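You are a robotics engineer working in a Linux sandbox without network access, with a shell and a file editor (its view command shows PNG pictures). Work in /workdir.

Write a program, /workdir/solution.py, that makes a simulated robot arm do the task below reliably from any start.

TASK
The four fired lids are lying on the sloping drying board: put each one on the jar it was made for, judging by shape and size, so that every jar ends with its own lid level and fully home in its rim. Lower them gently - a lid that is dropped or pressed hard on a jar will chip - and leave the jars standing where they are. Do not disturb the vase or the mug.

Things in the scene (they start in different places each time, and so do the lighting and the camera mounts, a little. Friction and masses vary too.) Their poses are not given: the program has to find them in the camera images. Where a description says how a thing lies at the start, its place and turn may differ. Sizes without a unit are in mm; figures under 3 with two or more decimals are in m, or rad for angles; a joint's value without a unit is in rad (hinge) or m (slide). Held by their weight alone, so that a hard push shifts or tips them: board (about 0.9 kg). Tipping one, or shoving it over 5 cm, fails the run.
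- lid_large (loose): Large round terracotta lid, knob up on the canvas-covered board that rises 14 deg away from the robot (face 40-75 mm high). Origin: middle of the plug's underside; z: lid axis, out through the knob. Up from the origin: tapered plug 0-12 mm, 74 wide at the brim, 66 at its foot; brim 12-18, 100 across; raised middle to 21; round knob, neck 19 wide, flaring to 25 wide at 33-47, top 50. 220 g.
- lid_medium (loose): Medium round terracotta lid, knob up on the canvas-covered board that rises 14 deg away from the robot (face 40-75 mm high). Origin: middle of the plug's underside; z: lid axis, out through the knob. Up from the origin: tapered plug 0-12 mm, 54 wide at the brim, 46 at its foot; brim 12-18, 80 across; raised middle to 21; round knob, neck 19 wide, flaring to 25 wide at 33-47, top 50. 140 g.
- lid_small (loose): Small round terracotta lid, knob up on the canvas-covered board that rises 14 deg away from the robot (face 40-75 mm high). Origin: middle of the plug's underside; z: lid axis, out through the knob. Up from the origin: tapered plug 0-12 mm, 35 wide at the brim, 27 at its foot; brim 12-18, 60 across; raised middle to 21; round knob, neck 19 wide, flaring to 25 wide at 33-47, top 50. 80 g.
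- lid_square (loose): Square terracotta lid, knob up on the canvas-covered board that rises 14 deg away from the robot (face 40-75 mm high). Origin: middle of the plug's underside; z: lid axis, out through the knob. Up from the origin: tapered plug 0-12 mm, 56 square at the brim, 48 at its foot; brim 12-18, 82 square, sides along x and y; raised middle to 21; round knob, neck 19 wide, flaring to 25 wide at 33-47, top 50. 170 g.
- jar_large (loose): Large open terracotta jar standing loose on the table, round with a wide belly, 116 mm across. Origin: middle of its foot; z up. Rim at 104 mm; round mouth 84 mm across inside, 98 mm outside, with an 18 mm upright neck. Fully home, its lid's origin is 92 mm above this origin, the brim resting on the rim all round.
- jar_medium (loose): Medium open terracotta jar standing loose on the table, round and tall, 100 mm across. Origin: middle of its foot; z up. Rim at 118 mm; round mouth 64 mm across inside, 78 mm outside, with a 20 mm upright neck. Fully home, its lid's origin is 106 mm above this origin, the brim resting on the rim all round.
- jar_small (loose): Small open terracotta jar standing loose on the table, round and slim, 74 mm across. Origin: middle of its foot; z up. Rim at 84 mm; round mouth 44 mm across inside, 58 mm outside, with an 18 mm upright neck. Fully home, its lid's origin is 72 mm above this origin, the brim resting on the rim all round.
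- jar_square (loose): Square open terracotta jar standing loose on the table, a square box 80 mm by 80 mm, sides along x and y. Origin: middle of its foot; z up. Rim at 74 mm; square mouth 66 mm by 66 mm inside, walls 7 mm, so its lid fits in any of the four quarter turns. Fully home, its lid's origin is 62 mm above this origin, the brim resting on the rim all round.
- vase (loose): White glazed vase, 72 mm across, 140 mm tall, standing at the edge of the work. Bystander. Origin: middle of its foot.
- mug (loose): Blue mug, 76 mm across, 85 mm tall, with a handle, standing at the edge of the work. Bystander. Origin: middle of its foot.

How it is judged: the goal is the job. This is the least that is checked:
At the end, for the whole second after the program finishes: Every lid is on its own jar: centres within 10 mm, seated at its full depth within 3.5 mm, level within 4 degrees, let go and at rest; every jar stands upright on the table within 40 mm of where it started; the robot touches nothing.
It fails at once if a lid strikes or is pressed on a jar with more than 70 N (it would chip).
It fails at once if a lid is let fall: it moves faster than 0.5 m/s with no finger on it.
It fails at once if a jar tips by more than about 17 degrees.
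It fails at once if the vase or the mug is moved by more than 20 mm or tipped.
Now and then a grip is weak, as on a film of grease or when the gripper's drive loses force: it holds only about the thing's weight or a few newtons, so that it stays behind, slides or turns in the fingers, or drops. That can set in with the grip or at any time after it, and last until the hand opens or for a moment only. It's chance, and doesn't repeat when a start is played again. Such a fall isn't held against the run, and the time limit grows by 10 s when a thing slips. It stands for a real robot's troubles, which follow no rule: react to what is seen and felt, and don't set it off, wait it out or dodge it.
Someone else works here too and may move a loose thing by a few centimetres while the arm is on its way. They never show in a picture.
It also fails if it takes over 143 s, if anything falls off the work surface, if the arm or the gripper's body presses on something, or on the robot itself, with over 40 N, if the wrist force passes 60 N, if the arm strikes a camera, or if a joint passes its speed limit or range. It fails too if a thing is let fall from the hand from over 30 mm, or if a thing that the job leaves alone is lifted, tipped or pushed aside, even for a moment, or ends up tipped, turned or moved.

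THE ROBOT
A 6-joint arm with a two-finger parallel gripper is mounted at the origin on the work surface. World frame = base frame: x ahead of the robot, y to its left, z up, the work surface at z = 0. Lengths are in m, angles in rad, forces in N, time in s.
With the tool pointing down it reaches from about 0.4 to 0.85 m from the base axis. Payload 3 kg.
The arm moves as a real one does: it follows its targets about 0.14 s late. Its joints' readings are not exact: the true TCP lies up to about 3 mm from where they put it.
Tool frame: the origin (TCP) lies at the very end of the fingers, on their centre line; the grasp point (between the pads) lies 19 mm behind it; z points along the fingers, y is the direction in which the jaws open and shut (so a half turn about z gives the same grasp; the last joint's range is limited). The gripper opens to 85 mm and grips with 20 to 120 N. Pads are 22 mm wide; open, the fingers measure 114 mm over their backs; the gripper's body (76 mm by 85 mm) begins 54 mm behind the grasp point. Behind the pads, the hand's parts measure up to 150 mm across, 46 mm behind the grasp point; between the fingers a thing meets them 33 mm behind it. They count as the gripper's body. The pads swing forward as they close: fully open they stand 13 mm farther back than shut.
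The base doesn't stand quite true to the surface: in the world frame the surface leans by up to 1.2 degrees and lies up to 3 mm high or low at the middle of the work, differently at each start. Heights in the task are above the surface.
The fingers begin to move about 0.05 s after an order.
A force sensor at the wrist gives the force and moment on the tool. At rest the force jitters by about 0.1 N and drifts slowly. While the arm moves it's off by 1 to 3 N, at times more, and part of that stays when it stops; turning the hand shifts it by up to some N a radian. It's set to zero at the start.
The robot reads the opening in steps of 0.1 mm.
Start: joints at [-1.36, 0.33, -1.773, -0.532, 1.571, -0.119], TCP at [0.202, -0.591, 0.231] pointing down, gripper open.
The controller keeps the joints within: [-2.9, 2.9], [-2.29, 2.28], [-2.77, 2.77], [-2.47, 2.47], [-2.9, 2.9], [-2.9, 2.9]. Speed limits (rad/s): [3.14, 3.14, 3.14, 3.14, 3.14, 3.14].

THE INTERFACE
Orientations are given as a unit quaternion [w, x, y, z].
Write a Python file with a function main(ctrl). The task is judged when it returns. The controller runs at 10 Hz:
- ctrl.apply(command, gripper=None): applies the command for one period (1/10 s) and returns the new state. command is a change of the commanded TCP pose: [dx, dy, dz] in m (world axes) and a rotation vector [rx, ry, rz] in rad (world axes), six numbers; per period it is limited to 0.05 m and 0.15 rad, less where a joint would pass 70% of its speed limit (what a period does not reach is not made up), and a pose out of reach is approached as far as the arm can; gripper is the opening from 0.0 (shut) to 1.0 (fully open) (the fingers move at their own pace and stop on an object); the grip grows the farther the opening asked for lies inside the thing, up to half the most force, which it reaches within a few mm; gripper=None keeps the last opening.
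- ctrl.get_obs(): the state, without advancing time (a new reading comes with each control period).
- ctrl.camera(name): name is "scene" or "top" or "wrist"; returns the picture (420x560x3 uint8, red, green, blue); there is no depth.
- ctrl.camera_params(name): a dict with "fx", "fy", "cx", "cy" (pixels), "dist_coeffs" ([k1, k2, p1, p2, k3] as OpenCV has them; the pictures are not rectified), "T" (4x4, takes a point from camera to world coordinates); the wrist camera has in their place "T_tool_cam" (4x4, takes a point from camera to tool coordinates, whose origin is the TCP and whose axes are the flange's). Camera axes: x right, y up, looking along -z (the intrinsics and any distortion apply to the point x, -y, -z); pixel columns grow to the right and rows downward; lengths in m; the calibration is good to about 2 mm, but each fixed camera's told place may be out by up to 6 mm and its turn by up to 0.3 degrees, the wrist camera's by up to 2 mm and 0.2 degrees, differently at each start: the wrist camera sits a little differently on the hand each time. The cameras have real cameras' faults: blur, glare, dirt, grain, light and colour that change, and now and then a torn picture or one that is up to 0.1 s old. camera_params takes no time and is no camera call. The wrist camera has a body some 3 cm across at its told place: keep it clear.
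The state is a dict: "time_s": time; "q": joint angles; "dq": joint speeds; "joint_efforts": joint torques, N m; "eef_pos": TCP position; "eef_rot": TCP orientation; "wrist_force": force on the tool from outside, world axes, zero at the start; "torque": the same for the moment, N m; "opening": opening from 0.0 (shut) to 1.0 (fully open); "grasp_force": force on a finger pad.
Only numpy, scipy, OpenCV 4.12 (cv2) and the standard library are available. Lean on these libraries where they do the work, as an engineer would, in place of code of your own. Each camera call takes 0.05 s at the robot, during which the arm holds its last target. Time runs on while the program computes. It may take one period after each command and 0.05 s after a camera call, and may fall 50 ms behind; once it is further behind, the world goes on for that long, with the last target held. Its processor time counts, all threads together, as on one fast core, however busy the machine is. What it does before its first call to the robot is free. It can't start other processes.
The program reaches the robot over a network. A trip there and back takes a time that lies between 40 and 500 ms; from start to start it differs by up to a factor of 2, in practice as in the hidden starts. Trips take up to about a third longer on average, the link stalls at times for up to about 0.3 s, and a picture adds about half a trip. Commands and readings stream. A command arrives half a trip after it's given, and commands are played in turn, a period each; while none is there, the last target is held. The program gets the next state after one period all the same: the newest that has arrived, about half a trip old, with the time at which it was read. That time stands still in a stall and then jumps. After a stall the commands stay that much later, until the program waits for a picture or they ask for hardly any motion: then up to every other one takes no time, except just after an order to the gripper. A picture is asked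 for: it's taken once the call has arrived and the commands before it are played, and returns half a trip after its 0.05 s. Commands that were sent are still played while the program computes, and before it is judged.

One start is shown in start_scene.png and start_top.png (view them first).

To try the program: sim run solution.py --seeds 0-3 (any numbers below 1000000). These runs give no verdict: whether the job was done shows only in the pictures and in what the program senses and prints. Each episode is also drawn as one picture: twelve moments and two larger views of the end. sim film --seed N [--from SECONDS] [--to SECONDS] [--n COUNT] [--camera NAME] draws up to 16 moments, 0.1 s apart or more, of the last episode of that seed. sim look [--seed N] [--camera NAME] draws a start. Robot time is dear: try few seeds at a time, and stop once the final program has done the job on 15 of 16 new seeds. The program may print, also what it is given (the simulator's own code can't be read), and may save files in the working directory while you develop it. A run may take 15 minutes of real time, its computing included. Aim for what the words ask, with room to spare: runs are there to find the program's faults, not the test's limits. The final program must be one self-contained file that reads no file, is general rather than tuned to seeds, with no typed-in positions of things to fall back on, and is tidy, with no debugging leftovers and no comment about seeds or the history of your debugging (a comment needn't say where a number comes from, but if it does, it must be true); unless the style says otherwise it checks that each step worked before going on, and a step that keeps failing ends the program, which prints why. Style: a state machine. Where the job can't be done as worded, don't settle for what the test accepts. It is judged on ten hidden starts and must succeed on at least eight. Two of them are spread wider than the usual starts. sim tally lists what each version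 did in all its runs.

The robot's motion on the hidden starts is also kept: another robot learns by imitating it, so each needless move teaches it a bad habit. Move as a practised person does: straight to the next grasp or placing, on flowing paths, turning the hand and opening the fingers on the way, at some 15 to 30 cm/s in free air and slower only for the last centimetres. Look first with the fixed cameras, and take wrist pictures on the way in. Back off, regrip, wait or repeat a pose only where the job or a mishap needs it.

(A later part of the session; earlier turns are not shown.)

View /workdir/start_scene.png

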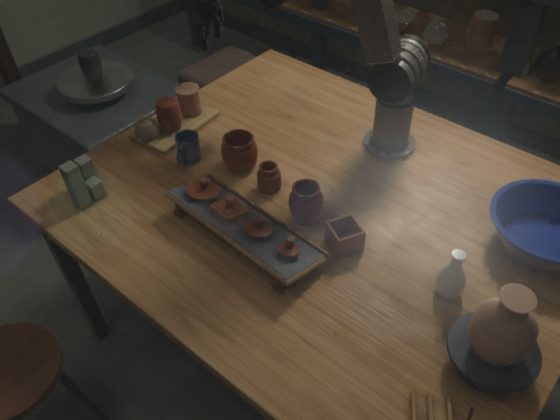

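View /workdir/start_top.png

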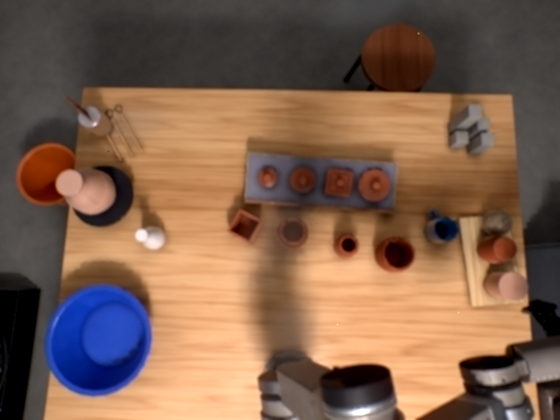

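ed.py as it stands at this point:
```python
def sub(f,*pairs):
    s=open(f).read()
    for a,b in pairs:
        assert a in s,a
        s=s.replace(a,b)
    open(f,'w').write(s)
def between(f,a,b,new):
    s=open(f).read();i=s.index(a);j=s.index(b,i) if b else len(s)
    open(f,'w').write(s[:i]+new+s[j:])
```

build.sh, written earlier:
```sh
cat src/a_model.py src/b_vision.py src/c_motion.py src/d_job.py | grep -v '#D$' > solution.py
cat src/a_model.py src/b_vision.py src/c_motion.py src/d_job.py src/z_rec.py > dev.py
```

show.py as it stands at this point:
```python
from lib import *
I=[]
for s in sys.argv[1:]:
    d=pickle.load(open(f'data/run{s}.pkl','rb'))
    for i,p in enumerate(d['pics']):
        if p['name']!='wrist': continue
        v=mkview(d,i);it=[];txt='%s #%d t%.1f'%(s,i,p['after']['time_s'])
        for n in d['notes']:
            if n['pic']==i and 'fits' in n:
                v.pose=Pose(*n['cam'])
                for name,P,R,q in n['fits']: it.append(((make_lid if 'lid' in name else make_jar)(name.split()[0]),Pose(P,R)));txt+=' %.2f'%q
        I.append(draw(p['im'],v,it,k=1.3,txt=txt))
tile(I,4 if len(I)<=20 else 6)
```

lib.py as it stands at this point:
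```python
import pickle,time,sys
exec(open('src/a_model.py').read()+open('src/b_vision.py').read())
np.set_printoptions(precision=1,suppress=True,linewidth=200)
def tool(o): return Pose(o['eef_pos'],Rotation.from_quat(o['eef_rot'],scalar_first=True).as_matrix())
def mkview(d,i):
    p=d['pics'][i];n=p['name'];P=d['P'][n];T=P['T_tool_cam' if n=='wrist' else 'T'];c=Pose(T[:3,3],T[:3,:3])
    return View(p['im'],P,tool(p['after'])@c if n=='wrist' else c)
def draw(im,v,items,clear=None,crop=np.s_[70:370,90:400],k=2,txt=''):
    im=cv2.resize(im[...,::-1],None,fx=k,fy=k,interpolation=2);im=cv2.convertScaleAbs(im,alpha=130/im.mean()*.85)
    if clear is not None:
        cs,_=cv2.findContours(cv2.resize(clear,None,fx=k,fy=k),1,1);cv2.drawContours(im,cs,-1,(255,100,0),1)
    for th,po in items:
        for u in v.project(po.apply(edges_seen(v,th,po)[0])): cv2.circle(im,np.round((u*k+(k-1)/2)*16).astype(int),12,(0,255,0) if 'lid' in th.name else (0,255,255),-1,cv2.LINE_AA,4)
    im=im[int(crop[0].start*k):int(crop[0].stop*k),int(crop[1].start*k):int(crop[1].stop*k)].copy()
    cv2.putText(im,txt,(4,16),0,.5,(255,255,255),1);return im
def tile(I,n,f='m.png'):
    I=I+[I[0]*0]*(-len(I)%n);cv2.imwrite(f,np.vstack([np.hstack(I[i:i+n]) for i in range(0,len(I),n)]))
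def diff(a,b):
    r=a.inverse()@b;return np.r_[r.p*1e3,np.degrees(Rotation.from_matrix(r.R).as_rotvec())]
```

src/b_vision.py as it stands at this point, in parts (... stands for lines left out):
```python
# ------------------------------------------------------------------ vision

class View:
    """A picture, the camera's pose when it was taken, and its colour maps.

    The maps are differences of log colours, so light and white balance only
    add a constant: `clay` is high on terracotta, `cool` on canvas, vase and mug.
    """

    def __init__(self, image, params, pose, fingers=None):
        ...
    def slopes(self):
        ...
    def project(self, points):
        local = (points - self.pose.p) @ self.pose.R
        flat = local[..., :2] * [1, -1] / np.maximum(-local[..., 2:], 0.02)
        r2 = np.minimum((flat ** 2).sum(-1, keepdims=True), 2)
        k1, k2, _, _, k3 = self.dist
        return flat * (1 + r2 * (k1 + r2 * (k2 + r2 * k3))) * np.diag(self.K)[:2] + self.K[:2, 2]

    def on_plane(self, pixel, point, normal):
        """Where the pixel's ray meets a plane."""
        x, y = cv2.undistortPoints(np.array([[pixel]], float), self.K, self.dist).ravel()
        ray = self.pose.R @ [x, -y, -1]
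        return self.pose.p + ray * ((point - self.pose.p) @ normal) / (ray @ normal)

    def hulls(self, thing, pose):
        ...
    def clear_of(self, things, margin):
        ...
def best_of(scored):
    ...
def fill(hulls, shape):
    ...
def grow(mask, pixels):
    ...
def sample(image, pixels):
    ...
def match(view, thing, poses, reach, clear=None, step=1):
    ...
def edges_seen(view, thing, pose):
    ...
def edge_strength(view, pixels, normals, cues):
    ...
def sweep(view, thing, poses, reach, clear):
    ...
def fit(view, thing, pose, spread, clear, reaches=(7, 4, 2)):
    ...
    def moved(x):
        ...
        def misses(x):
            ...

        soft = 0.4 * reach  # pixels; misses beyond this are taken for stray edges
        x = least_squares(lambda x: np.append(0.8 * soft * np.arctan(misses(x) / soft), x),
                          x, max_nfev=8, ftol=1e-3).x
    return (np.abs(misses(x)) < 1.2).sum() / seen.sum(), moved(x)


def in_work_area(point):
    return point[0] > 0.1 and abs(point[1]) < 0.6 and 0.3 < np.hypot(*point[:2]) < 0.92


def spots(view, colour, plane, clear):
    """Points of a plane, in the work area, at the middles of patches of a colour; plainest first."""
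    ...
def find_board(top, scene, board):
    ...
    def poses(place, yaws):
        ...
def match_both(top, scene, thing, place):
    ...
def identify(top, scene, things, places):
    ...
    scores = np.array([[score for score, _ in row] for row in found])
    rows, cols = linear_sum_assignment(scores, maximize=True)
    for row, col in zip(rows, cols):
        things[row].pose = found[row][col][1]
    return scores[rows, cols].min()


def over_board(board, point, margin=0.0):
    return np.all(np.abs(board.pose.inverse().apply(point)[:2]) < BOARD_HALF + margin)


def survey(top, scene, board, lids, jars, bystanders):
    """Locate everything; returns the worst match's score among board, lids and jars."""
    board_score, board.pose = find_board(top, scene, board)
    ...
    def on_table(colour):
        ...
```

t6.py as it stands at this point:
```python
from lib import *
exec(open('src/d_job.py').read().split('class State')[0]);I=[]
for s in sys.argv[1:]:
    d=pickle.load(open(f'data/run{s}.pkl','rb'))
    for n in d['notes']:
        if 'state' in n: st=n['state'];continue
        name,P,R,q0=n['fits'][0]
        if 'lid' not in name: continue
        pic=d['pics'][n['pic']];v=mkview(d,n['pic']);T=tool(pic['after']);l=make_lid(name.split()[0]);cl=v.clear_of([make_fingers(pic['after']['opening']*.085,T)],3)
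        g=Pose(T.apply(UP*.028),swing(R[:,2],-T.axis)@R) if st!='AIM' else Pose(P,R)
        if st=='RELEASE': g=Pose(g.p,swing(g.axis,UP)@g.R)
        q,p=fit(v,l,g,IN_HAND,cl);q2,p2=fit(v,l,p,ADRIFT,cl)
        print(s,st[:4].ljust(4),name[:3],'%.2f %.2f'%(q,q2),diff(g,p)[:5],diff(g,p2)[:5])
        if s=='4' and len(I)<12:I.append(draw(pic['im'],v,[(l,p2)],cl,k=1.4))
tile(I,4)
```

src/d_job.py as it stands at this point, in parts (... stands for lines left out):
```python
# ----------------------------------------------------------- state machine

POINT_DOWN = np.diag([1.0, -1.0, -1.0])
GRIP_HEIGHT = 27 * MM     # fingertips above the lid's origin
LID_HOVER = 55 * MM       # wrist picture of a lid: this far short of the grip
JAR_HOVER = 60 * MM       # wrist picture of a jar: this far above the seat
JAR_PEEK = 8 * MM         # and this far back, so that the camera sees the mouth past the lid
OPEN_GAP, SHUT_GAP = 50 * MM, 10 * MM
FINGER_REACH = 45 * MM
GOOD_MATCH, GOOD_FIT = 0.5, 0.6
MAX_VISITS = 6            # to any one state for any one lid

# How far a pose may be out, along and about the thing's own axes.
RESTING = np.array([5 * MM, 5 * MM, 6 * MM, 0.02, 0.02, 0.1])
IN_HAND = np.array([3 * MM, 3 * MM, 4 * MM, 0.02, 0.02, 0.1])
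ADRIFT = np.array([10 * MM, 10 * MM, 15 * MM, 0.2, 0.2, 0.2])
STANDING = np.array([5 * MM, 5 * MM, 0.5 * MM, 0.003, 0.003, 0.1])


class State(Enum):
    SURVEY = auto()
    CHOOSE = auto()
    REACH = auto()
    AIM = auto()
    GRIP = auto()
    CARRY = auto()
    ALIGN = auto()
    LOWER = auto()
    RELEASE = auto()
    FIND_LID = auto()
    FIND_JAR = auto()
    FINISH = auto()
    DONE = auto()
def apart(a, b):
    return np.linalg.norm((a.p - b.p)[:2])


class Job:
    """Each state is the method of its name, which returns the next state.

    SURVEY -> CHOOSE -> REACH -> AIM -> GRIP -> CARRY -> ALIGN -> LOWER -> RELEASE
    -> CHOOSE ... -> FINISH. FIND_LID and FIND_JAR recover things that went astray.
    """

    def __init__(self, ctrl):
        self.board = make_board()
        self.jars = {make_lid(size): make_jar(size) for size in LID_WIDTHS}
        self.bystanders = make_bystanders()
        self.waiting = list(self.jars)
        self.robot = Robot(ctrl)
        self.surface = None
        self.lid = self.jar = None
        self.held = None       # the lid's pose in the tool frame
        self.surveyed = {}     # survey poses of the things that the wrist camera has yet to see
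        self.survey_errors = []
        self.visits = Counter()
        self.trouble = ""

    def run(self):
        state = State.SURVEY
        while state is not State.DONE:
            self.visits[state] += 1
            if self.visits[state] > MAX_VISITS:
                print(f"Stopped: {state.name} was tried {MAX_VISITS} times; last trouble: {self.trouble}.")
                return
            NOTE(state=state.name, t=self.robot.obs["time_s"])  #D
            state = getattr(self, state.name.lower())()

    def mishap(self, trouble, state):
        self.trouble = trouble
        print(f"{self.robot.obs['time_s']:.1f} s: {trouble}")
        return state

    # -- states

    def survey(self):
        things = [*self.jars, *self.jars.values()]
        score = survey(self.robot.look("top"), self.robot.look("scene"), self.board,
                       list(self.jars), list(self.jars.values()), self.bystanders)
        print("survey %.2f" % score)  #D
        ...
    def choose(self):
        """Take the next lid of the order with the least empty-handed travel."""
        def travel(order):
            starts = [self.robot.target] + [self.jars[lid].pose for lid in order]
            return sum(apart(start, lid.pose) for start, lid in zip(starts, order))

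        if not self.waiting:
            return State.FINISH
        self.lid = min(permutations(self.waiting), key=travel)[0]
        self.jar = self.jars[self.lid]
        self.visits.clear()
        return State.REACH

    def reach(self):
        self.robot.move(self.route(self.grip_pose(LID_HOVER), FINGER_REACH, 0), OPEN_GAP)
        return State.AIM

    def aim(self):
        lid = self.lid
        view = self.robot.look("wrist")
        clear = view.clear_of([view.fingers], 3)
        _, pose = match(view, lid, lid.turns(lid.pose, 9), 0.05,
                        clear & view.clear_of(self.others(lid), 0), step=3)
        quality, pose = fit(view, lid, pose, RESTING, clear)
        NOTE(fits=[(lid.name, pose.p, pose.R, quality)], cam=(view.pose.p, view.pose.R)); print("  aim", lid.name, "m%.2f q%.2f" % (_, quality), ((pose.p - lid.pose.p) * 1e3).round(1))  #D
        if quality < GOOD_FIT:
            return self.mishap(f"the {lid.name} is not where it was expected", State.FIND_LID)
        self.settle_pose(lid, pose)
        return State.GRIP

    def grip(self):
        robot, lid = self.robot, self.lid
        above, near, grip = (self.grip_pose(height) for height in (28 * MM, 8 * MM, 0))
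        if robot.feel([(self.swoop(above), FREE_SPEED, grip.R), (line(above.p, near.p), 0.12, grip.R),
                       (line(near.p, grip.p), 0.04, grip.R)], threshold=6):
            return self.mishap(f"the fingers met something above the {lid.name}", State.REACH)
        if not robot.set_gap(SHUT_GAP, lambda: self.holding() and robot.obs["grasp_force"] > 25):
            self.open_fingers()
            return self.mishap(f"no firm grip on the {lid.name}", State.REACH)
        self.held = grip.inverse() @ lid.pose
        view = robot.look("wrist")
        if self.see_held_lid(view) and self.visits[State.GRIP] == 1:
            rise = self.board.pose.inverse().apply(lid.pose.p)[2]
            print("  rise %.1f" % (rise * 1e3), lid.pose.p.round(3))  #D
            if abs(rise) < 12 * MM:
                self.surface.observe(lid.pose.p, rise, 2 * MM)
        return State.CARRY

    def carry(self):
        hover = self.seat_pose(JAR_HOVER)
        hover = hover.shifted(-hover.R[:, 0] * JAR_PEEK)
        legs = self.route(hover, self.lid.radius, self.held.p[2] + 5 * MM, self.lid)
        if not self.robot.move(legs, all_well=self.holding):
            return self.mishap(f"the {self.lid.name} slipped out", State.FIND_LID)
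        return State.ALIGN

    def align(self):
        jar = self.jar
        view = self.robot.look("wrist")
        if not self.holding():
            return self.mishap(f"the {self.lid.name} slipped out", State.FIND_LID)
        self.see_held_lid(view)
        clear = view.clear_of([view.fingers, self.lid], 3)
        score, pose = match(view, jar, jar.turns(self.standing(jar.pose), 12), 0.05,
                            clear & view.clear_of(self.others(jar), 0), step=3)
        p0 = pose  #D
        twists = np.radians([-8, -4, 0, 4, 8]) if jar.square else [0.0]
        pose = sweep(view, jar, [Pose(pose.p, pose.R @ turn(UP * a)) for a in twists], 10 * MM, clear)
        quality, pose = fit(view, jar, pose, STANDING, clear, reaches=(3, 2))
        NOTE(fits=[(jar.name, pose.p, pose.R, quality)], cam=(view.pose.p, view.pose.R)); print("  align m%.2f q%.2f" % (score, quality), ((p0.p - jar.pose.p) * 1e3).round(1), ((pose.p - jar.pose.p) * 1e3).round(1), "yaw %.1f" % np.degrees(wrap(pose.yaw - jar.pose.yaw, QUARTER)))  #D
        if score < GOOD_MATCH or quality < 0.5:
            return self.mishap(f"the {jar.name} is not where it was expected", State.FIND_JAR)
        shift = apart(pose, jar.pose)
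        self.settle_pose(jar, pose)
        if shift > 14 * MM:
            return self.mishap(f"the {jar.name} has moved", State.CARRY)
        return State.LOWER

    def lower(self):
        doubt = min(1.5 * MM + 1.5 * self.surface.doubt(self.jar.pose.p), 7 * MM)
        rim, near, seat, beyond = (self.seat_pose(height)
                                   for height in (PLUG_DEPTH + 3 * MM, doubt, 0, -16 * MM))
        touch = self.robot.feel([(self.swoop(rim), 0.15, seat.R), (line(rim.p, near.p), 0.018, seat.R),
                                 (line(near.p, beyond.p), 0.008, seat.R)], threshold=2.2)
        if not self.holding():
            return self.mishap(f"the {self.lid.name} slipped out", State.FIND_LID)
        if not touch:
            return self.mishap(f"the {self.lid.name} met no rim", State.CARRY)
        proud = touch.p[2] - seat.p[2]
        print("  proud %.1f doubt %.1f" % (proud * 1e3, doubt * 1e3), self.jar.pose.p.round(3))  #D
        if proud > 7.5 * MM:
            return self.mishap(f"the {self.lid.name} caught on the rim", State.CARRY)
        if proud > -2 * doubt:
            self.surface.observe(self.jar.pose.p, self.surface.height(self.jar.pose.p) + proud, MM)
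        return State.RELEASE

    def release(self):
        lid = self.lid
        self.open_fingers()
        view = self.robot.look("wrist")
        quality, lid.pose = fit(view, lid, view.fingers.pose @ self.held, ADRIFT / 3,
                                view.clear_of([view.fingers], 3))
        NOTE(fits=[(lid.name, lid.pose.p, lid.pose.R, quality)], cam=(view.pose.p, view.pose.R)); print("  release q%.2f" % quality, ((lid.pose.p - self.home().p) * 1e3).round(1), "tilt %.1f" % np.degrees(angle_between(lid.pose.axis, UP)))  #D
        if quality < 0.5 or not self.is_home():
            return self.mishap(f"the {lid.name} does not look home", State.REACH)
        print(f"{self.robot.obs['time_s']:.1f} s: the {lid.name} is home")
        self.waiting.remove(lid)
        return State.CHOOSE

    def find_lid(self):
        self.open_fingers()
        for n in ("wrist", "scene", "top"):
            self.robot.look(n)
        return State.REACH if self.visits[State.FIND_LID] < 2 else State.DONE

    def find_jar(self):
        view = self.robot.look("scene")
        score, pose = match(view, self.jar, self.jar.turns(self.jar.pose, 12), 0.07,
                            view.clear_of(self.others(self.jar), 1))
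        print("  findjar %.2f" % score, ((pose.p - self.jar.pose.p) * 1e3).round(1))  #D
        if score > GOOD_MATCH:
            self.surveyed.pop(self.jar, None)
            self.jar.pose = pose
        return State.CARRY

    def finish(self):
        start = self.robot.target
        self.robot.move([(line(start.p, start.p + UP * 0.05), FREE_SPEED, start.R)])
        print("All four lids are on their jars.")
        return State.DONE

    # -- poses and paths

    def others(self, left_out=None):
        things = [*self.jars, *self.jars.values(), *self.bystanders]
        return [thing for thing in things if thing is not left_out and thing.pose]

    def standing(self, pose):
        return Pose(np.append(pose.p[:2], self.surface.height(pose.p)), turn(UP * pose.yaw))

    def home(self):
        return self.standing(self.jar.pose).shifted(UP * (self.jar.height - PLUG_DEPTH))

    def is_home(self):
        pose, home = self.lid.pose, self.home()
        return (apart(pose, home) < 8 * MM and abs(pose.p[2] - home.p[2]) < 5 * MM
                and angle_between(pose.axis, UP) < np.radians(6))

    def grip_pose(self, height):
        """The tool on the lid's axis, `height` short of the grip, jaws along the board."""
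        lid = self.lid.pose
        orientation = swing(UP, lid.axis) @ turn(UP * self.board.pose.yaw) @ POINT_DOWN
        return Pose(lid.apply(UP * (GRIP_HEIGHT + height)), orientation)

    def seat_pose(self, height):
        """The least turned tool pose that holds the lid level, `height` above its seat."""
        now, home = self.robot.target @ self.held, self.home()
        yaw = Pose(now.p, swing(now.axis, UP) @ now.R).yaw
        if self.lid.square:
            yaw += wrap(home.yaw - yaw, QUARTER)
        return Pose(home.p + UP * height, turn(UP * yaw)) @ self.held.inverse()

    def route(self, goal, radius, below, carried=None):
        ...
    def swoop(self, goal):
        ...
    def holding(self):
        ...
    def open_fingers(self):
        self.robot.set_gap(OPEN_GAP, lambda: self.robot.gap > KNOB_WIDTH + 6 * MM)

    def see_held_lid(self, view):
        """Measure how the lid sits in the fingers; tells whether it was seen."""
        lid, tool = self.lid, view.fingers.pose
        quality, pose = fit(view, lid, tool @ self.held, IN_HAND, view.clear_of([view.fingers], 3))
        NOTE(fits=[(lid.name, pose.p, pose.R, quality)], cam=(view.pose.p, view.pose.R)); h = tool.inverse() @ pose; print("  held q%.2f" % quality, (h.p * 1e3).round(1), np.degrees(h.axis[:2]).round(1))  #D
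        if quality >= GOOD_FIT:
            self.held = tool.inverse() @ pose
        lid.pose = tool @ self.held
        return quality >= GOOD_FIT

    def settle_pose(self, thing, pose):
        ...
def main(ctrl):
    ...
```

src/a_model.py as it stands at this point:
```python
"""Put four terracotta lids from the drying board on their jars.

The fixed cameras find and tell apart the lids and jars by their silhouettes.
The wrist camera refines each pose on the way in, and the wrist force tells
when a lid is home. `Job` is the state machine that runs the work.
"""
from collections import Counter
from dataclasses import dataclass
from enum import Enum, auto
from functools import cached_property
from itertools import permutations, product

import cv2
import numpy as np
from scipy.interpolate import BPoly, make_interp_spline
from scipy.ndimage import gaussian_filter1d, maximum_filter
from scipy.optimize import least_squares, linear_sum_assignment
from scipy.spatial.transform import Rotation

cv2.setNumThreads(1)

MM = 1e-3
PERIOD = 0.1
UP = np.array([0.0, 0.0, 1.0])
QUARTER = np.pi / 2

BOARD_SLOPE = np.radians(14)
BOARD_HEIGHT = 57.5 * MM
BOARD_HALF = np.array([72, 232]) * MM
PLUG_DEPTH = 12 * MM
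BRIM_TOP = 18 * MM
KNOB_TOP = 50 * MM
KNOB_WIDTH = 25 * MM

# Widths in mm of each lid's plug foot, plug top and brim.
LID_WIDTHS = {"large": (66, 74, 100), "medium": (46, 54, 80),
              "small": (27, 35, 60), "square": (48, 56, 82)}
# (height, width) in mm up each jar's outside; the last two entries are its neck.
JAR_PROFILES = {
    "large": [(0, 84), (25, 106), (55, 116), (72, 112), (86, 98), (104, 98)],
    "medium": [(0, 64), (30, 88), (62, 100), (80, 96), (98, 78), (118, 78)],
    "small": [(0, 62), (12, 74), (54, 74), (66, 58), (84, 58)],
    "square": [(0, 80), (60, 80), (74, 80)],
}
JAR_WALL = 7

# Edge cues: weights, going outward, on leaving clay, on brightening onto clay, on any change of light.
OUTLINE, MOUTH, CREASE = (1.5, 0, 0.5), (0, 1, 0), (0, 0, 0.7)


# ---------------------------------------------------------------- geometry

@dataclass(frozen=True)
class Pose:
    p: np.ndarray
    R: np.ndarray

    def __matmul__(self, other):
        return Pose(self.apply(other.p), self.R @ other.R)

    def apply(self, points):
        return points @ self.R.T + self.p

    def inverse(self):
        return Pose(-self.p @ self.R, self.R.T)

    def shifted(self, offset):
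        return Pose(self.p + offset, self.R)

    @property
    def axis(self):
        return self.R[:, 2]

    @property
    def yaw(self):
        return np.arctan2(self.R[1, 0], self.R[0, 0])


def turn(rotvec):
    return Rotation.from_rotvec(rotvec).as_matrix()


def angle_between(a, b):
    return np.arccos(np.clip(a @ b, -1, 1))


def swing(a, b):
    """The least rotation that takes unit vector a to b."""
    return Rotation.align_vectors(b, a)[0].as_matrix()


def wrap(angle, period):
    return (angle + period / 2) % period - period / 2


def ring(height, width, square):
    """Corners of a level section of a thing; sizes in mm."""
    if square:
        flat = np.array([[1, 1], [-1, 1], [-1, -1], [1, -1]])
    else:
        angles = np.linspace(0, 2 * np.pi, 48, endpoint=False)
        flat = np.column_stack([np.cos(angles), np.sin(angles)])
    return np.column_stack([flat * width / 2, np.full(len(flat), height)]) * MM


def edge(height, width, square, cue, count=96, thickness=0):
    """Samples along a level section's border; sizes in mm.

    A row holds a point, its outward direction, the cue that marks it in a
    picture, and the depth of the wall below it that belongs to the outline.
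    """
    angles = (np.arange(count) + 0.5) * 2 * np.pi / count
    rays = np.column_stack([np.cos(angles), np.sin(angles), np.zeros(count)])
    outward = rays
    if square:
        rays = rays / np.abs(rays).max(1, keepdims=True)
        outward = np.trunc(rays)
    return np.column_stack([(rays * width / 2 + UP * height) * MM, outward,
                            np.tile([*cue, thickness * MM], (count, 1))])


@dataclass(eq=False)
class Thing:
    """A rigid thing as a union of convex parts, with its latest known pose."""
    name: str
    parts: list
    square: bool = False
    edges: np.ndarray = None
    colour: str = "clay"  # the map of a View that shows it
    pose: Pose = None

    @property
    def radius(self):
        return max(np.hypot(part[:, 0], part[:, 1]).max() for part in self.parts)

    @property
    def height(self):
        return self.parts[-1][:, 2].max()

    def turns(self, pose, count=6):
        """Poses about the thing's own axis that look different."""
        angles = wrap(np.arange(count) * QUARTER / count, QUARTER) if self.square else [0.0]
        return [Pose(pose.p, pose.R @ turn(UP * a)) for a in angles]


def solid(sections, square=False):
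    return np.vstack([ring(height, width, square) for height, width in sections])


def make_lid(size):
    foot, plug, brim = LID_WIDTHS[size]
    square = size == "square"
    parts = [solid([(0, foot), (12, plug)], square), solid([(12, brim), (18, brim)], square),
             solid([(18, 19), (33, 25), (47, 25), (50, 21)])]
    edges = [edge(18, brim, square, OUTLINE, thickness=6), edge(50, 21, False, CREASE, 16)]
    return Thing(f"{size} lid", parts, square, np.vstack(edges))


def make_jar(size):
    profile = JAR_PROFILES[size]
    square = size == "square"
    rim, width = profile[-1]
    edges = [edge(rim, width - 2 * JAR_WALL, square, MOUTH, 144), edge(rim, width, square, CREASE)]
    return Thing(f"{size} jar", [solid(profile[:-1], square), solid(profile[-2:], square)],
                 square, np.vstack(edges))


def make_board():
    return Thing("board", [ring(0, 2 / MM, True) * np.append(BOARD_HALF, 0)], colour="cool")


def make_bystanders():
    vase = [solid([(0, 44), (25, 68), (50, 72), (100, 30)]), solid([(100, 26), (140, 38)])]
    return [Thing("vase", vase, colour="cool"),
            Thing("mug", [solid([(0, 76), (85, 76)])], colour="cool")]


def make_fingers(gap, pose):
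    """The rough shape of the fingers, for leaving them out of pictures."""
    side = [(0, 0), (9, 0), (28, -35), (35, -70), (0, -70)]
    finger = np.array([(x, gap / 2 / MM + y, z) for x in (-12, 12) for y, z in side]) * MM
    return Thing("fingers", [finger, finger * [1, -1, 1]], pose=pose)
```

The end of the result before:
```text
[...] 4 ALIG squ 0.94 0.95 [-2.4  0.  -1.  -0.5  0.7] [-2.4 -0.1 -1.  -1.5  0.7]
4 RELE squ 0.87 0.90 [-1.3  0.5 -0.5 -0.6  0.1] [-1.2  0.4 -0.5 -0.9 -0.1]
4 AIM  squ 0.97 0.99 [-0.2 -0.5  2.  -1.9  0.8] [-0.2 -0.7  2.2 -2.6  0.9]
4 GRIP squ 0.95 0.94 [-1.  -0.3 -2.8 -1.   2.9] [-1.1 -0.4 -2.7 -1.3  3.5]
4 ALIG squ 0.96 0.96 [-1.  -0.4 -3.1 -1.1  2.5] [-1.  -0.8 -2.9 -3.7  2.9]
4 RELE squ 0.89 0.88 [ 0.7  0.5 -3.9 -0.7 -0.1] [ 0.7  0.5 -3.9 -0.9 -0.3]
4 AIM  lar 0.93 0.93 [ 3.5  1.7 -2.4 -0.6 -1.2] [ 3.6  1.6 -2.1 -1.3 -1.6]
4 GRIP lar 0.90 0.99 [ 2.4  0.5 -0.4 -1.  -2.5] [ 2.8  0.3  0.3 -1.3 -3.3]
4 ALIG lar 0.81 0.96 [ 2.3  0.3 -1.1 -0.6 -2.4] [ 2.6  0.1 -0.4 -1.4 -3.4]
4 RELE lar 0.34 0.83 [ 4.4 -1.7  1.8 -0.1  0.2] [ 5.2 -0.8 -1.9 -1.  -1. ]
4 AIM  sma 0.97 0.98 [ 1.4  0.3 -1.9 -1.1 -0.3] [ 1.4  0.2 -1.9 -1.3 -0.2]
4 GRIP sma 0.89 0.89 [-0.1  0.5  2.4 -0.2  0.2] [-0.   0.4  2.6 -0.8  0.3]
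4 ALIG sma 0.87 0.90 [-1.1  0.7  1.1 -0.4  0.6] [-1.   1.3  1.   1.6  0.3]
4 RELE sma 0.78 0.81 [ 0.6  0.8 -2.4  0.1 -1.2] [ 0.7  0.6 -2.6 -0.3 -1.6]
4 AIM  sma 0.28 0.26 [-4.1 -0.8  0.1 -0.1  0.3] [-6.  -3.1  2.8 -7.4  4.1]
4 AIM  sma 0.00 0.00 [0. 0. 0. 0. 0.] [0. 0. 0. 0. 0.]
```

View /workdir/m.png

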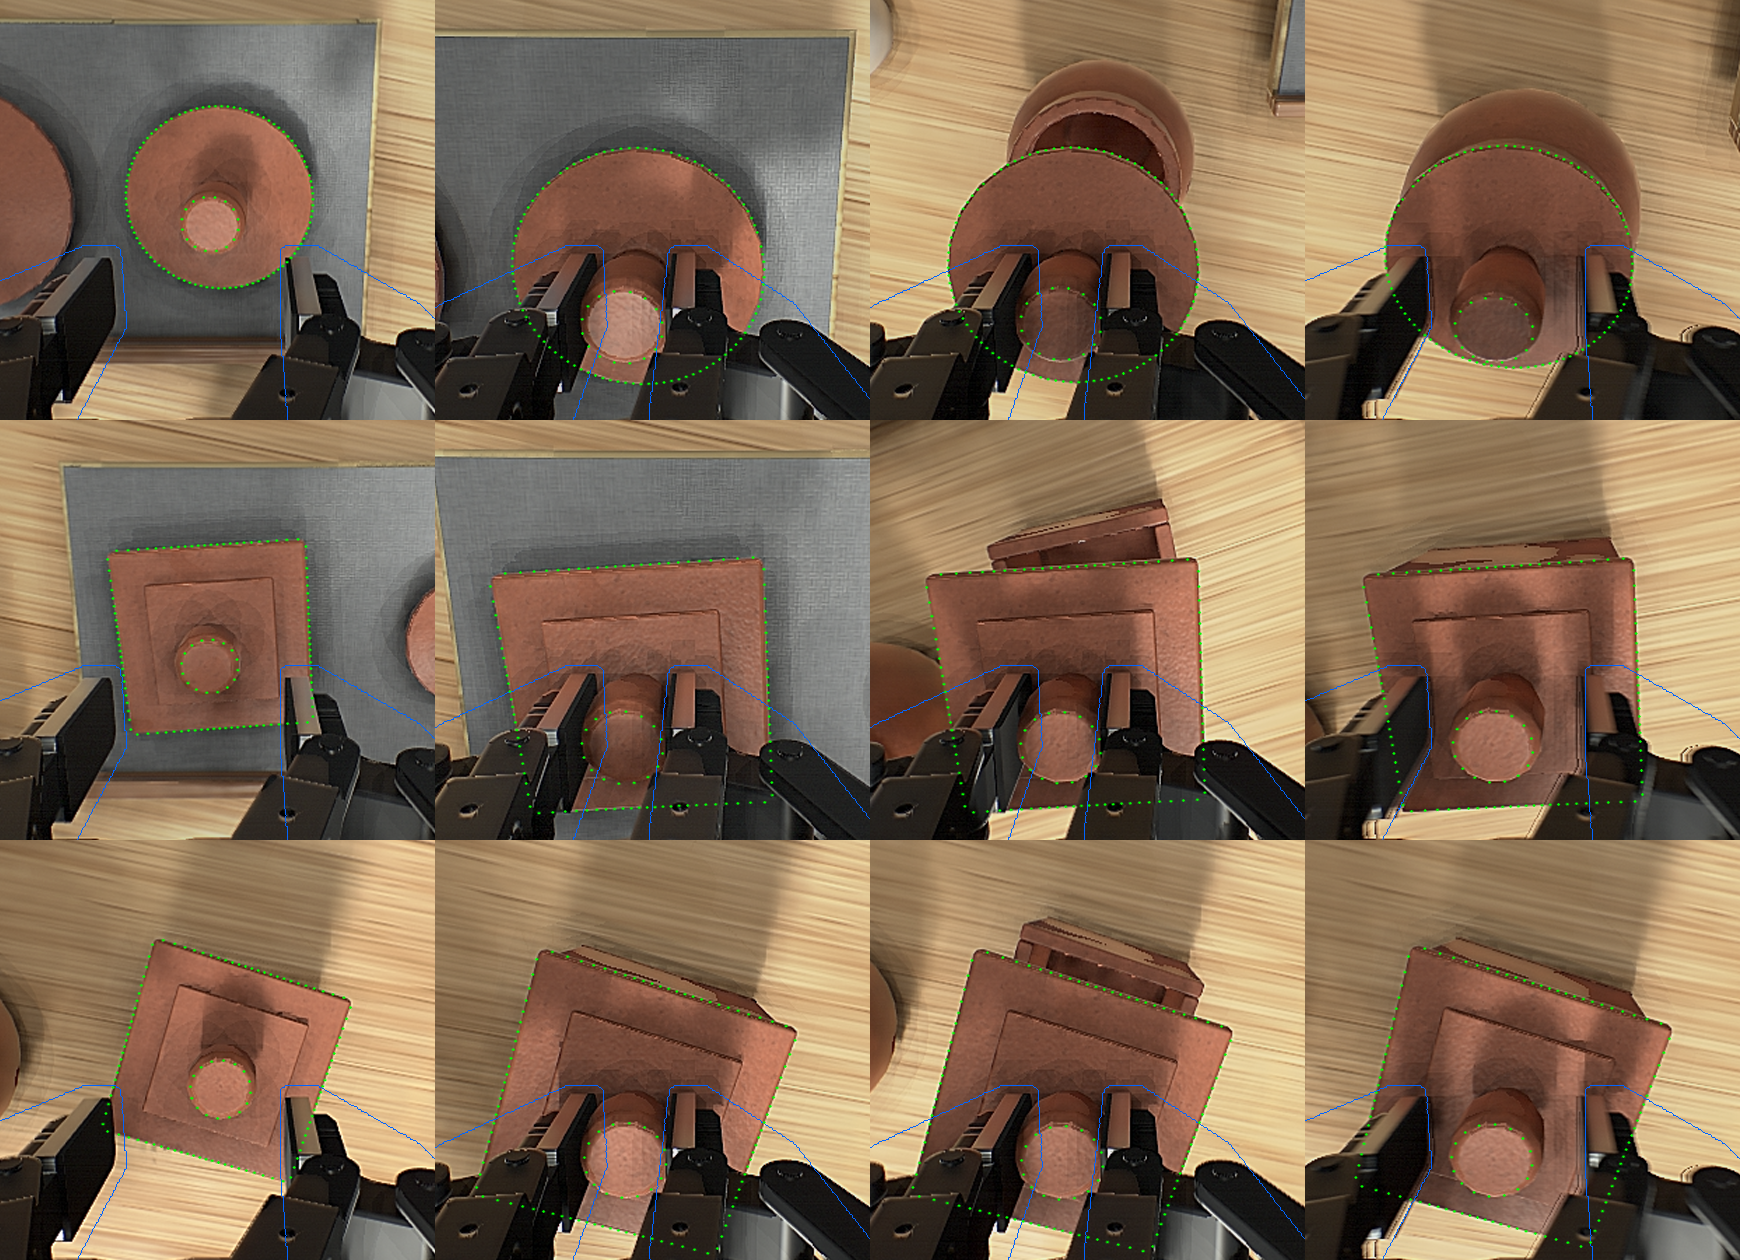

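```bash
cd /workdir; cat > forces.py <<'E'
from lib import *
for s in sys.argv[2:]:
    d=pickle.load(open(f'data/run{s}.pkl','rb'));S=[n for n in d['notes'] if 'state' in n]
    for a,b in zip(S,S[1:]):
        if a['state'] not in sys.argv[1].split(','): continue
        L=d['log'][a['k']:b['k']+2];F=np.array([o['wrist_force'] for _,_,o in L])
        print(s,a['state'],'t%.1f dur %.1f'%(a['t'],b['t']-a['t']),'fz',F[:,2]-F[0,2])
        if a['state']in('CARRY',): print('   gap',np.array([o['opening']*85 for _,_,o in L]),'\n   gf',np.array([o['grasp_force'] for _,_,o in L]).astype(int),'\n   z',np.array([o['eef_pos'][2]*1e3 for _,_,o in L]).astype(int))
E
python3 forces.py GRIP,LOWER 2 3
python3 - <<'E'
from ed import *
sub('src/b_vision.py',("def in_work_area",'''def pin_lid(view, lid, guess, spread, reach=0.0, others=()):
    """Fit quality and pose of a lid within `reach` of a guess in a wrist view.

    Other tilts and heights are tried only if the lid does not lie as guessed.
    """
    clear = view.clear_of([view.fingers], 3)
    alone = clear & view.clear_of(others, 0)
    start = match(view, lid, lid.turns(guess, 9), reach, alone, step=3)[1] if reach else guess
    best = fit(view, lid, start, spread, clear)
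    if best[0] >= SURE_FIT:
        return best
    knob = UP * 40 * MM
    leans = [np.eye(3)] + [turn([0.35 * np.cos(a), 0.35 * np.sin(a), 0])
                           for a in np.arange(8) * np.pi / 4]
    for rise, lean in product([0, -15 * MM, 15 * MM], leans):
        trial = guess @ Pose(knob - lean @ knob + UP * rise, lean)
        matched = match(view, lid, lid.turns(trial), max(reach, 0.02), alone, step=4)[1]
        for start in (trial, matched):
            best = best_of([best, fit(view, lid, start, ADRIFT, clear, (18, 11, 7, 4, 2))])
        if best[0] >= 0.88:
            break
    return best


def pin_jar(view, jar, guess, lid, others):
    """Fit quality and pose of a jar near a guess, from the rim that shows past the held lid."""
    clear = view.clear_of([view.fingers, lid], 3)
    score, pose = match(view, jar, jar.turns(guess, 12), 0.05, clear & view.clear_of(others, 0), step=3)
    twists = np.radians([-8, -4, 0, 4, 8]) if jar.square else [0.0]
    pose = sweep(view, jar, [Pose(pose.p, pose.R @ turn(UP * a)) for a in twists], 10 * MM, clear)
    quality, pose = fit(view, jar, pose, STANDING, clear, reaches=(3, 2))
    return min(score, quality), pose


def in_work_area'''),
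("class View:",'''GOOD_MATCH, GOOD_FIT, SURE_FIT = 0.5, 0.55, 0.72

# How far a pose may be out, along and about the thing's own axes.
RESTING = np.array([5 * MM, 5 * MM, 6 * MM, 0.02, 0.02, 0.1])
IN_HAND = np.array([3 * MM, 3 * MM, 4 * MM, 0.015, 0.03, 0.1])
ADRIFT = np.array([15 * MM, 15 * MM, 15 * MM, 0.25, 0.25, 0.3])
STANDING = np.array([5 * MM, 5 * MM, 0.5 * MM, 0.003, 0.003, 0.1])


class View:'''))
between('src/d_job.py','GOOD_MATCH, GOOD_FIT','class State','''MAX_VISITS = 6            # to any one state for any one lid

# Points on the outside of the half-open hand and its camera, in the tool frame.
HAND = np.array([(sx * x, sy * y, z) for sx in (-1, 1) for sy in (-1, -0.5, 0, 0.5, 1)
                 for x, y, z in [(11, 34, 0), (14, 48, -35), (18, 66, -60), (38, 43, -73)]]
                + [(85, 18, -125)]) * MM


''')
between('src/d_job.py','    def reach(self)','    def finish(self)','''    def reach(self):
        grip = self.grip_pose()
        self.robot.move(self.route(grip.shifted(-grip.axis * LID_HOVER), FINGER_REACH, 0), OPEN_GAP)
        return State.AIM

    def aim(self):
        lid = self.lid
        beside = [thing for thing in self.others(lid) if apart(thing.pose, lid.pose) > 0.04]
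        view = self.robot.look("wrist")
        quality, pose = pin_lid(view, lid, lid.pose, RESTING, 0.055, beside)
        NOTE(fits=[(lid.name, pose.p, pose.R, quality)], cam=(view.pose.p, view.pose.R)); print("  aim", lid.name, "q%.2f" % quality, ((pose.p - lid.pose.p) * 1e3).round(1), "tilt %.1f" % np.degrees(angle_between(pose.axis, UP)))  #D
        if quality < GOOD_FIT:
            self.searched.append(lid.pose)
            return self.mishap(f"the {lid.name} is not where it was expected", State.FIND_LID)
        unforeseen = angle_between(pose.axis, lid.pose.axis) > 0.2 or apart(pose, lid.pose) > 0.05
        self.settle_pose(lid, pose)
        return State.REACH if unforeseen else State.GRIP

    def grip(self):
        robot, lid, grip = self.robot, self.lid, self.grip_pose()
        above, near = (grip.shifted(-grip.axis * height) for height in (28 * MM, 8 * MM))
        if robot.feel([(self.swoop(above), FREE_SPEED, grip.R), (line(above.p, near.p), 0.1, grip.R),
                       (line(near.p, grip.p), 0.04, grip.R)], threshold=6):
            return self.mishap(f"the fingers met something above the {lid.name}", State.REACH)
        if not robot.set_gap(SHUT_GAP, lambda: self.holding() and robot.obs["grasp_force"] > 25):
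            on_knob = self.holding()
            self.open_fingers()
            if not on_knob:
                self.searched.append(lid.pose)
            return self.mishap(f"no firm grip on the {lid.name}", State.REACH if on_knob else State.FIND_LID)
        self.held = grip.inverse() @ lid.pose
        if self.see_held_lid(robot.look("wrist")):
            if self.is_home():
                return State.RELEASE
            rise = self.board.pose.inverse().apply(lid.pose.p)[2]
            if over_board(self.board, lid.pose.p) and abs(rise) < 12 * MM:
                self.surface.observe(lid.pose.p, rise, 2.5 * MM)
        return State.CARRY

    def carry(self):
        hover = self.seat_pose(JAR_HOVER)
        hover = hover.shifted(-hover.R[:, 0] * JAR_PEEK)
        legs = self.route(hover, self.lid.radius, self.held.p[2] + 5 * MM, self.lid)
        if not self.robot.move(legs, all_well=self.holding):
            return self.slipped()
        return State.ALIGN

    def align(self):
        jar = self.jar
        view = self.robot.look("wrist")
        if not self.holding():
            return self.slipped()
        if not self.see_held_lid(view):
            return self.mishap(f"the {self.lid.name} is hard to see in the fingers", State.ALIGN)
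        quality, pose = pin_jar(view, jar, self.standing(jar.pose), self.lid, self.others(jar))
        NOTE(fits=[(jar.name, pose.p, pose.R, quality)], cam=(view.pose.p, view.pose.R)); print("  align q%.2f" % quality, ((pose.p - jar.pose.p) * 1e3).round(1), "yaw %.1f" % np.degrees(wrap(pose.yaw - jar.pose.yaw, QUARTER)))  #D
        if quality < GOOD_FIT:
            return self.mishap(f"the {jar.name} is not where it was expected", State.FIND_JAR)
        shift = apart(pose, jar.pose)
        self.settle_pose(jar, pose)
        if shift > 14 * MM:
            return self.mishap(f"the {jar.name} has moved", State.CARRY)
        return State.LOWER

    def lower(self):
        place = self.jar.pose.p
        doubt = min(2 * MM + 1.5 * self.surface.doubt(place), 6.5 * MM)
        rim, near, seat, beyond = (self.seat_pose(height)
                                   for height in (PLUG_DEPTH + 3 * MM, doubt, 0, -16 * MM))
        touch = self.robot.feel([(self.swoop(rim), 0.15, seat.R), (line(rim.p, near.p), 0.018, seat.R),
                                 (line(near.p, beyond.p), 0.008, seat.R)], threshold=2.2)
        if not self.holding():
            return self.slipped()
        if touch:
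            proud = touch.p[2] - seat.p[2]
            print("  proud %.1f doubt %.1f" % (proud * 1e3, doubt * 1e3), place.round(3))  #D
            if abs(proud) < min(doubt + 2 * MM, 7 * MM):
                self.surface.observe(place, self.surface.height(place) + proud, MM)
                return State.RELEASE
        # Not the expected depth: the lid has slid in the fingers, or it stands on the rim.
        if self.see_held_lid(self.robot.look("wrist")):
            proud = self.lid.pose.p[2] - self.home().p[2]
            if proud < 7 * MM and (touch or proud > -7 * MM):
                self.surface.observe(place, self.surface.height(place) + proud, 1.5 * MM)
                return State.RELEASE
        return self.mishap(f"the {self.lid.name} did not seat", State.CARRY)

    def release(self):
        lid = self.lid
        if not self.open_fingers():
            return self.mishap("the fingers did not open", State.RELEASE)
        view = self.robot.look("wrist")
        quality, lid.pose = pin_lid(view, lid, view.fingers.pose @ self.held, ADRIFT / 5)
        NOTE(fits=[(lid.name, lid.pose.p, lid.pose.R, quality)], cam=(view.pose.p, view.pose.R)); print("  release q%.2f" % quality, ((lid.pose.p - self.home().p) * 1e3).round(1), "tilt %.1f" % np.degrees(angle_between(lid.pose.axis, UP)))  #D
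        if quality < GOOD_FIT or not self.is_home():
            second_look = self.visits[State.RELEASE] % 2 == 1
            return self.mishap(f"the {lid.name} does not look home",
                               State.RELEASE if second_look else State.REACH)
        print(f"{self.robot.obs['time_s']:.1f} s: the {lid.name} is home")
        self.waiting.remove(lid)
        return State.CHOOSE

    def find_lid(self):
        """Look for the lid on the board and the table; failing that, expect it on the nearest jar."""
        lid = self.lid
        self.open_fingers()
        views = [self.robot.look(name) for name in ("top", "scene", "wrist")]
        table = Pose(UP * self.surface.height(lid.pose.p), np.eye(3))
        found = stray_lid_places(views, lid, self.board, table, self.others(lid))
        found += [(0.25 if apart(jar.pose, lid.pose) < jar.radius + 0.02 else 0.0, self.home(jar))
                  for jar in map(self.jars.get, self.waiting)]
        print("  find", [(round(s, 2), p.p.round(3).tolist()) for s, p in found])  #D
        _, lid.pose = best_of(
            (score - 0.5 * apart(pose, lid.pose)
             - 0.2 * sum(apart(pose, other) < 0.03 for other in self.searched), pose)
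            for score, pose in found)
        self.surveyed.pop(lid, None)
        return State.REACH

    def find_jar(self):
        """Follow a moved jar with the scene camera, which sees under the hand."""
        jar = self.jar
        view = self.robot.look("scene")
        score, pose = match(view, jar, jar.turns(jar.pose, 12), 0.07, view.clear_of(self.others(jar), 1))
        print("  findjar %.2f" % score, ((pose.p - jar.pose.p) * 1e3).round(1))  #D
        if score < GOOD_MATCH or (apart(pose, jar.pose) < 10 * MM and self.visits[State.FIND_JAR] == 1):
            return State.ALIGN
        self.surveyed.pop(jar, None)
        jar.pose = pose
        return State.CARRY

''')
between('src/d_job.py','    def home(self)','    def seat_pose','''    def home(self, jar=None):
        jar = jar or self.jar
        return self.standing(jar.pose).shifted(UP * (jar.height - PLUG_DEPTH))

    def is_home(self):
        pose, home = self.lid.pose, self.home()
        return (apart(pose, home) < 8 * MM and -8 * MM < pose.p[2] - home.p[2] < 4 * MM
                and angle_between(pose.axis, UP) < np.radians(5))

    def grip_pose(self):
        """The grip on the knob: square to the lid, unless the hand must turn or lean to find room."""
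        lid, board = self.lid.pose, self.board
        yaw = board.pose.yaw if over_board(board, lid.p) else self.robot.target.yaw
        options = []
        for lean, twist in product(np.radians([0, 15, -15]), np.radians([0, 30, -30, 60, -60, 90, -90])):
            if abs(wrap(yaw + twist - np.arctan2(lid.p[1], lid.p[0]), 2 * np.pi)) > 2.3:
                continue
            orientation = swing(UP, lid.axis) @ turn(UP * (yaw + twist)) @ turn([0, lean, 0]) @ POINT_DOWN
            grip = Pose(lid.apply(UP * KNOB_MIDDLE) + orientation[:, 2] * GRIP_DEPTH, orientation)
            hand = grip.apply(HAND)
            above_board = board.pose.inverse().apply(hand)[over_board(board, hand, 8 * MM), 2]
            room = min([gaps(hand, 0, 0, self.others(self.lid)).min(), *above_board])
            if room > 3 * MM:
                return grip
            options.append((room, grip))
        return best_of(options)[1]

''')
sub('src/d_job.py',("GRIP_HEIGHT = 27 * MM     # fingertips above the lid's origin","GRIP_DEPTH = 13.5 * MM    # fingertips past the middle of the knob"),
("        self.visits = Counter()\n","        self.searched = []     # places where the lid turned out not to be\n        self.visits = Counter()\n"),
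("        self.visits.clear()\n","        self.visits.clear()\n        self.searched.clear()\n"),
("    # -- states\n",'''    def slipped(self):
        self.lid.pose = self.robot.pose @ self.held
        return self.mishap(f"the {self.lid.name} slipped out", State.FIND_LID)

    # -- states
'''),
("        self.robot.set_gap(OPEN","        return self.robot.set_gap(OPEN"),
("fit(view, lid, tool @ self.held, IN_HAND, view.clear_of([view.fingers], 3))","pin_lid(view, lid, tool @ self.held, IN_HAND)"),
("hover.R[:, 0] * JAR_PEEK)","hover.R[:, 0] * JAR_PEEK * (1 + min(self.visits[State.FIND_JAR], 2)))"))
sub('src/a_model.py',("KNOB_TOP = 50","KNOB_MIDDLE = 40"))
sub('src/b_vision.py',("knob = UP * 40 * MM","knob = UP * KNOB_MIDDLE"),
("def over_board(board, point, margin=0.0):\n    return np.all(np.abs(board.pose.inverse().apply(point)[:2]) < BOARD_HALF + margin)",
'''def over_board(board, points, margin=0.0):
    level = (points - board.pose.p) @ turn(UP * board.pose.yaw)
    return np.all(np.abs(level[..., :2]) < BOARD_HALF + margin, axis=-1)'''))
open('src/b_vision.py','a').write('''def stray_lid_places(views, lid, board, table, others):
    """Scored poses on the board or the table where terracotta shows that no other thing explains."""
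    masks = [view.clear_of([*others, view.fingers], 6) if view.fingers else view.clear_of(others, 2)
             for view in views]
    found = []
    for (source, source_mask), support in product(zip(views, masks), (board.pose, table)):
        brim = support.axis * BRIM_TOP
        for spot in spots(source, "clay", support.shifted(brim), source_mask)[:3]:
            if over_board(board, spot, -5 * MM) == (support is table):
                continue
            poses = lid.turns(Pose(spot - brim, support.R))
            seen = [match(view, lid, poses, 0.015, mask, step=4 if view.fingers else 1)
                    for view, mask in zip(views, masks) if view.shows(spot)]
            if seen:
                found.append((sum(max(score - 0.45, 0) for score, _ in seen), best_of(seen)[1]))
    return found


''')
sub('src/b_vision.py',("    def on_plane",'''    def shows(self, point):
        pixel = self.project(point)
        return np.all(pixel > 0) and np.all(pixel < self.clay.shape[::-1])

    def on_plane'''))
E
sh build.sh
cat > t7.py <<'E'
from lib import *
rng=np.random.default_rng(0);R_={}
for s in sys.argv[1:]:
    d=pickle.load(open(f'data/run{s}.pkl','rb'))
    for n in d['notes']:
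        if 'state' in n: st=n['state'];continue
        name,P,R,q0=n['fits'][0]
        if 'lid' not in name or q0<.7 or st=='GRIP': continue
        pic=d['pics'][n['pic']];v=mkview(d,n['pic']);v.pose=Pose(*n['cam']);l=make_lid(name.split()[0]);v.fingers=make_fingers(pic['after']['opening']*.085,tool(pic['after']))
        _,g=pin_lid(v,l,Pose(P,R),ADRIFT)
        L=turn(rng.uniform(-1,1,3)*[.3,.35,.2]);k=UP*.04
        b=g@Pose(k-L@k+rng.uniform(-1,1,3)*[.008,.008,.015],L);t=time.process_time()
        q,p=pin_lid(v,l,b,RESTING,.055 if st=='AIM' else 0);e=np.linalg.norm(p.apply(k)-g.apply(k))*1e3;a=np.degrees(angle_between(p.axis,g.axis))
        ok=e<4 and a<5;R_.setdefault(st,[]).append((ok,time.process_time()-t))
        if not ok: print(s,st,name,'q%.2f e%.1f a%.1f'%(q,e,a))
for k,v in R_.items(): print(k,len(v),sum(a for a,_ in v),'t %.2f'%np.mean([t for _,t in v]))
E
OMP_NUM_THREADS=1 python3 t7.py 2 3 4
```

```text
2 GRIP t3.9 dur 1.4 fz [ 0.  -0.2  0.2  0.3 -0.2 -0.4 -0.6 -0.1 -0.4 -0.7 -0.3  2.1 13.  13.1]
2 LOWER t8.0 dur 2.4 fz [ 0.  -0.1  0.1 -0.5 -0.9 -1.7 -0.9 -0.3 -0.4 -0.4 -0.6 -0.7 -0.6 -0.3 -0.4 -0.4 -0.4 -0.3 -0.7 -0.4 -0.5 -0.1  2.  13.8 15.3  2.5]
2 GRIP t12.5 dur 1.4 fz [ 0.   0.7  0.9  0.8  0.4  0.3  0.   0.3 -0.1 -0.   2.1  4.3 12.3 12.6]
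2 LOWER t16.2 dur 2.0 fz [ 0.   0.1  0.3  0.5 -0.5 -0.6 -0.6 -0.6 -0.1 -0.3  0.1  0.  -0.5 -0.1  0.   0.1  0.   2.  11.5 23.  22.6  1.9]
2 GRIP t20.8 dur 1.4 fz [ 0.   0.4  0.7  0.9 -0.2  0.1 -0.  -0.3  0.3 -0.1 -0.   1.5  9.   8.8]
2 LOWER t23.8 dur 2.0 fz [ 0.   0.7  0.4  1.  -0.5 -0.5 -0.3 -0.3 -0.5 -0.2 -0.3 -0.3 -0.2 -0.4 -0.8 -0.2  0.2 -0.1  8.4 20.9 24.6  1.6]
2 GRIP t28.1 dur 1.5 fz [ 0.   0.5  0.1  0.6 -0.2 -0.4 -0.5 -0.2 -0.1 -0.1 -0.1  3.4 13.5 13.4]
2 LOWER t31.8 dur 2.0 fz [ 0.   0.5  0.6  0.7  0.8 -0.5 -0.3 -0.1  0.1  0.3  0.1  0.4 -0.2  0.   0.2  0.1  0.1  3.3 13.1  6.4  1.9]
3 GRIP t3.4 dur 1.2 fz [ 0.   0.1  0.8  0.2  0.5 -0.3 -0.4 -0.2 -0.6 -0.1 11.9  3.2  3.3]
3 LOWER t6.5 dur 2.5 fz [ 0.   0.3 -0.3 -0.9 -1.  -0.6 -0.6 -0.5 -0.5 -0.3 -0.3 -0.3 -0.4 -0.2 -0.3 -0.1 -0.4 -0.2 -0.1 -0.5 -0.4 -0.3 -0.3  3.7 13.5 12.1  0.8]
3 GRIP t11.0 dur 1.2 fz [ 0.   0.4  0.2  0.8 -0.1  0.4  0.   0.  -0.2 -0.2 15.3  3.2  3.2]
3 LOWER t14.5 dur 2.3 fz [ 0.   0.4  0.5  0.5 -0.8 -0.5  0.  -0.1 -0.4 -0.2 -0.3 -0.1 -0.1 -0.1 -0.  -0.4 -0.   0.3  0.1  0.3  1.9  4.6 12.6 11.4  2.2]
3 GRIP t19.0 dur 1.2 fz [ 0.   0.2  0.7  0.2 -0.7  0.   0.   0.   0.   0.1  4.7  1.8  1.7]
3 LOWER t22.1 dur 1.9 fz [ 0.   1.5  0.9  1.5  0.7  0.6 -0.1  0.   0.7  0.3  0.5  0.4  0.6  0.1  0.2  0.4  2.  16.1 27.  24.8  1.4]
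3 GRIP t26.2 dur 1.4 fz [ 0.   0.   0.4  0.6 -0.3 -0.6 -0.6 -0.7 -0.6 -0.5  0.5  0.7 10.3 10.2]
3 LOWER t31.2 dur 1.9 fz [ 0.   0.6  0.6  1.  -0.7 -1.3 -0.3 -0.1  0.  -0.2 -0.   0.1 -0.3  0.1  0.3  1.3  3.8 12.1 10.9  1.6]
2 AIM medium lid q0.87 e3.1 a5.1
2 ALIGN medium lid q0.61 e8.1 a11.9
2 AIM small lid q0.91 e7.1 a14.2
3 AIM medium lid q0.97 e5.6 a0.7
3 RELEASE medium lid q0.85 e30.8 a37.5
3 RELEASE small lid q0.81 e13.2 a1.9
4 AIM medium lid q0.90 e9.2 a15.8
4 AIM small lid q0.90 e9.7 a20.3
AIM 15 10 t 0.07
ALIGN 15 14 t 0.80
RELEASE 15 13 t 0.92
```

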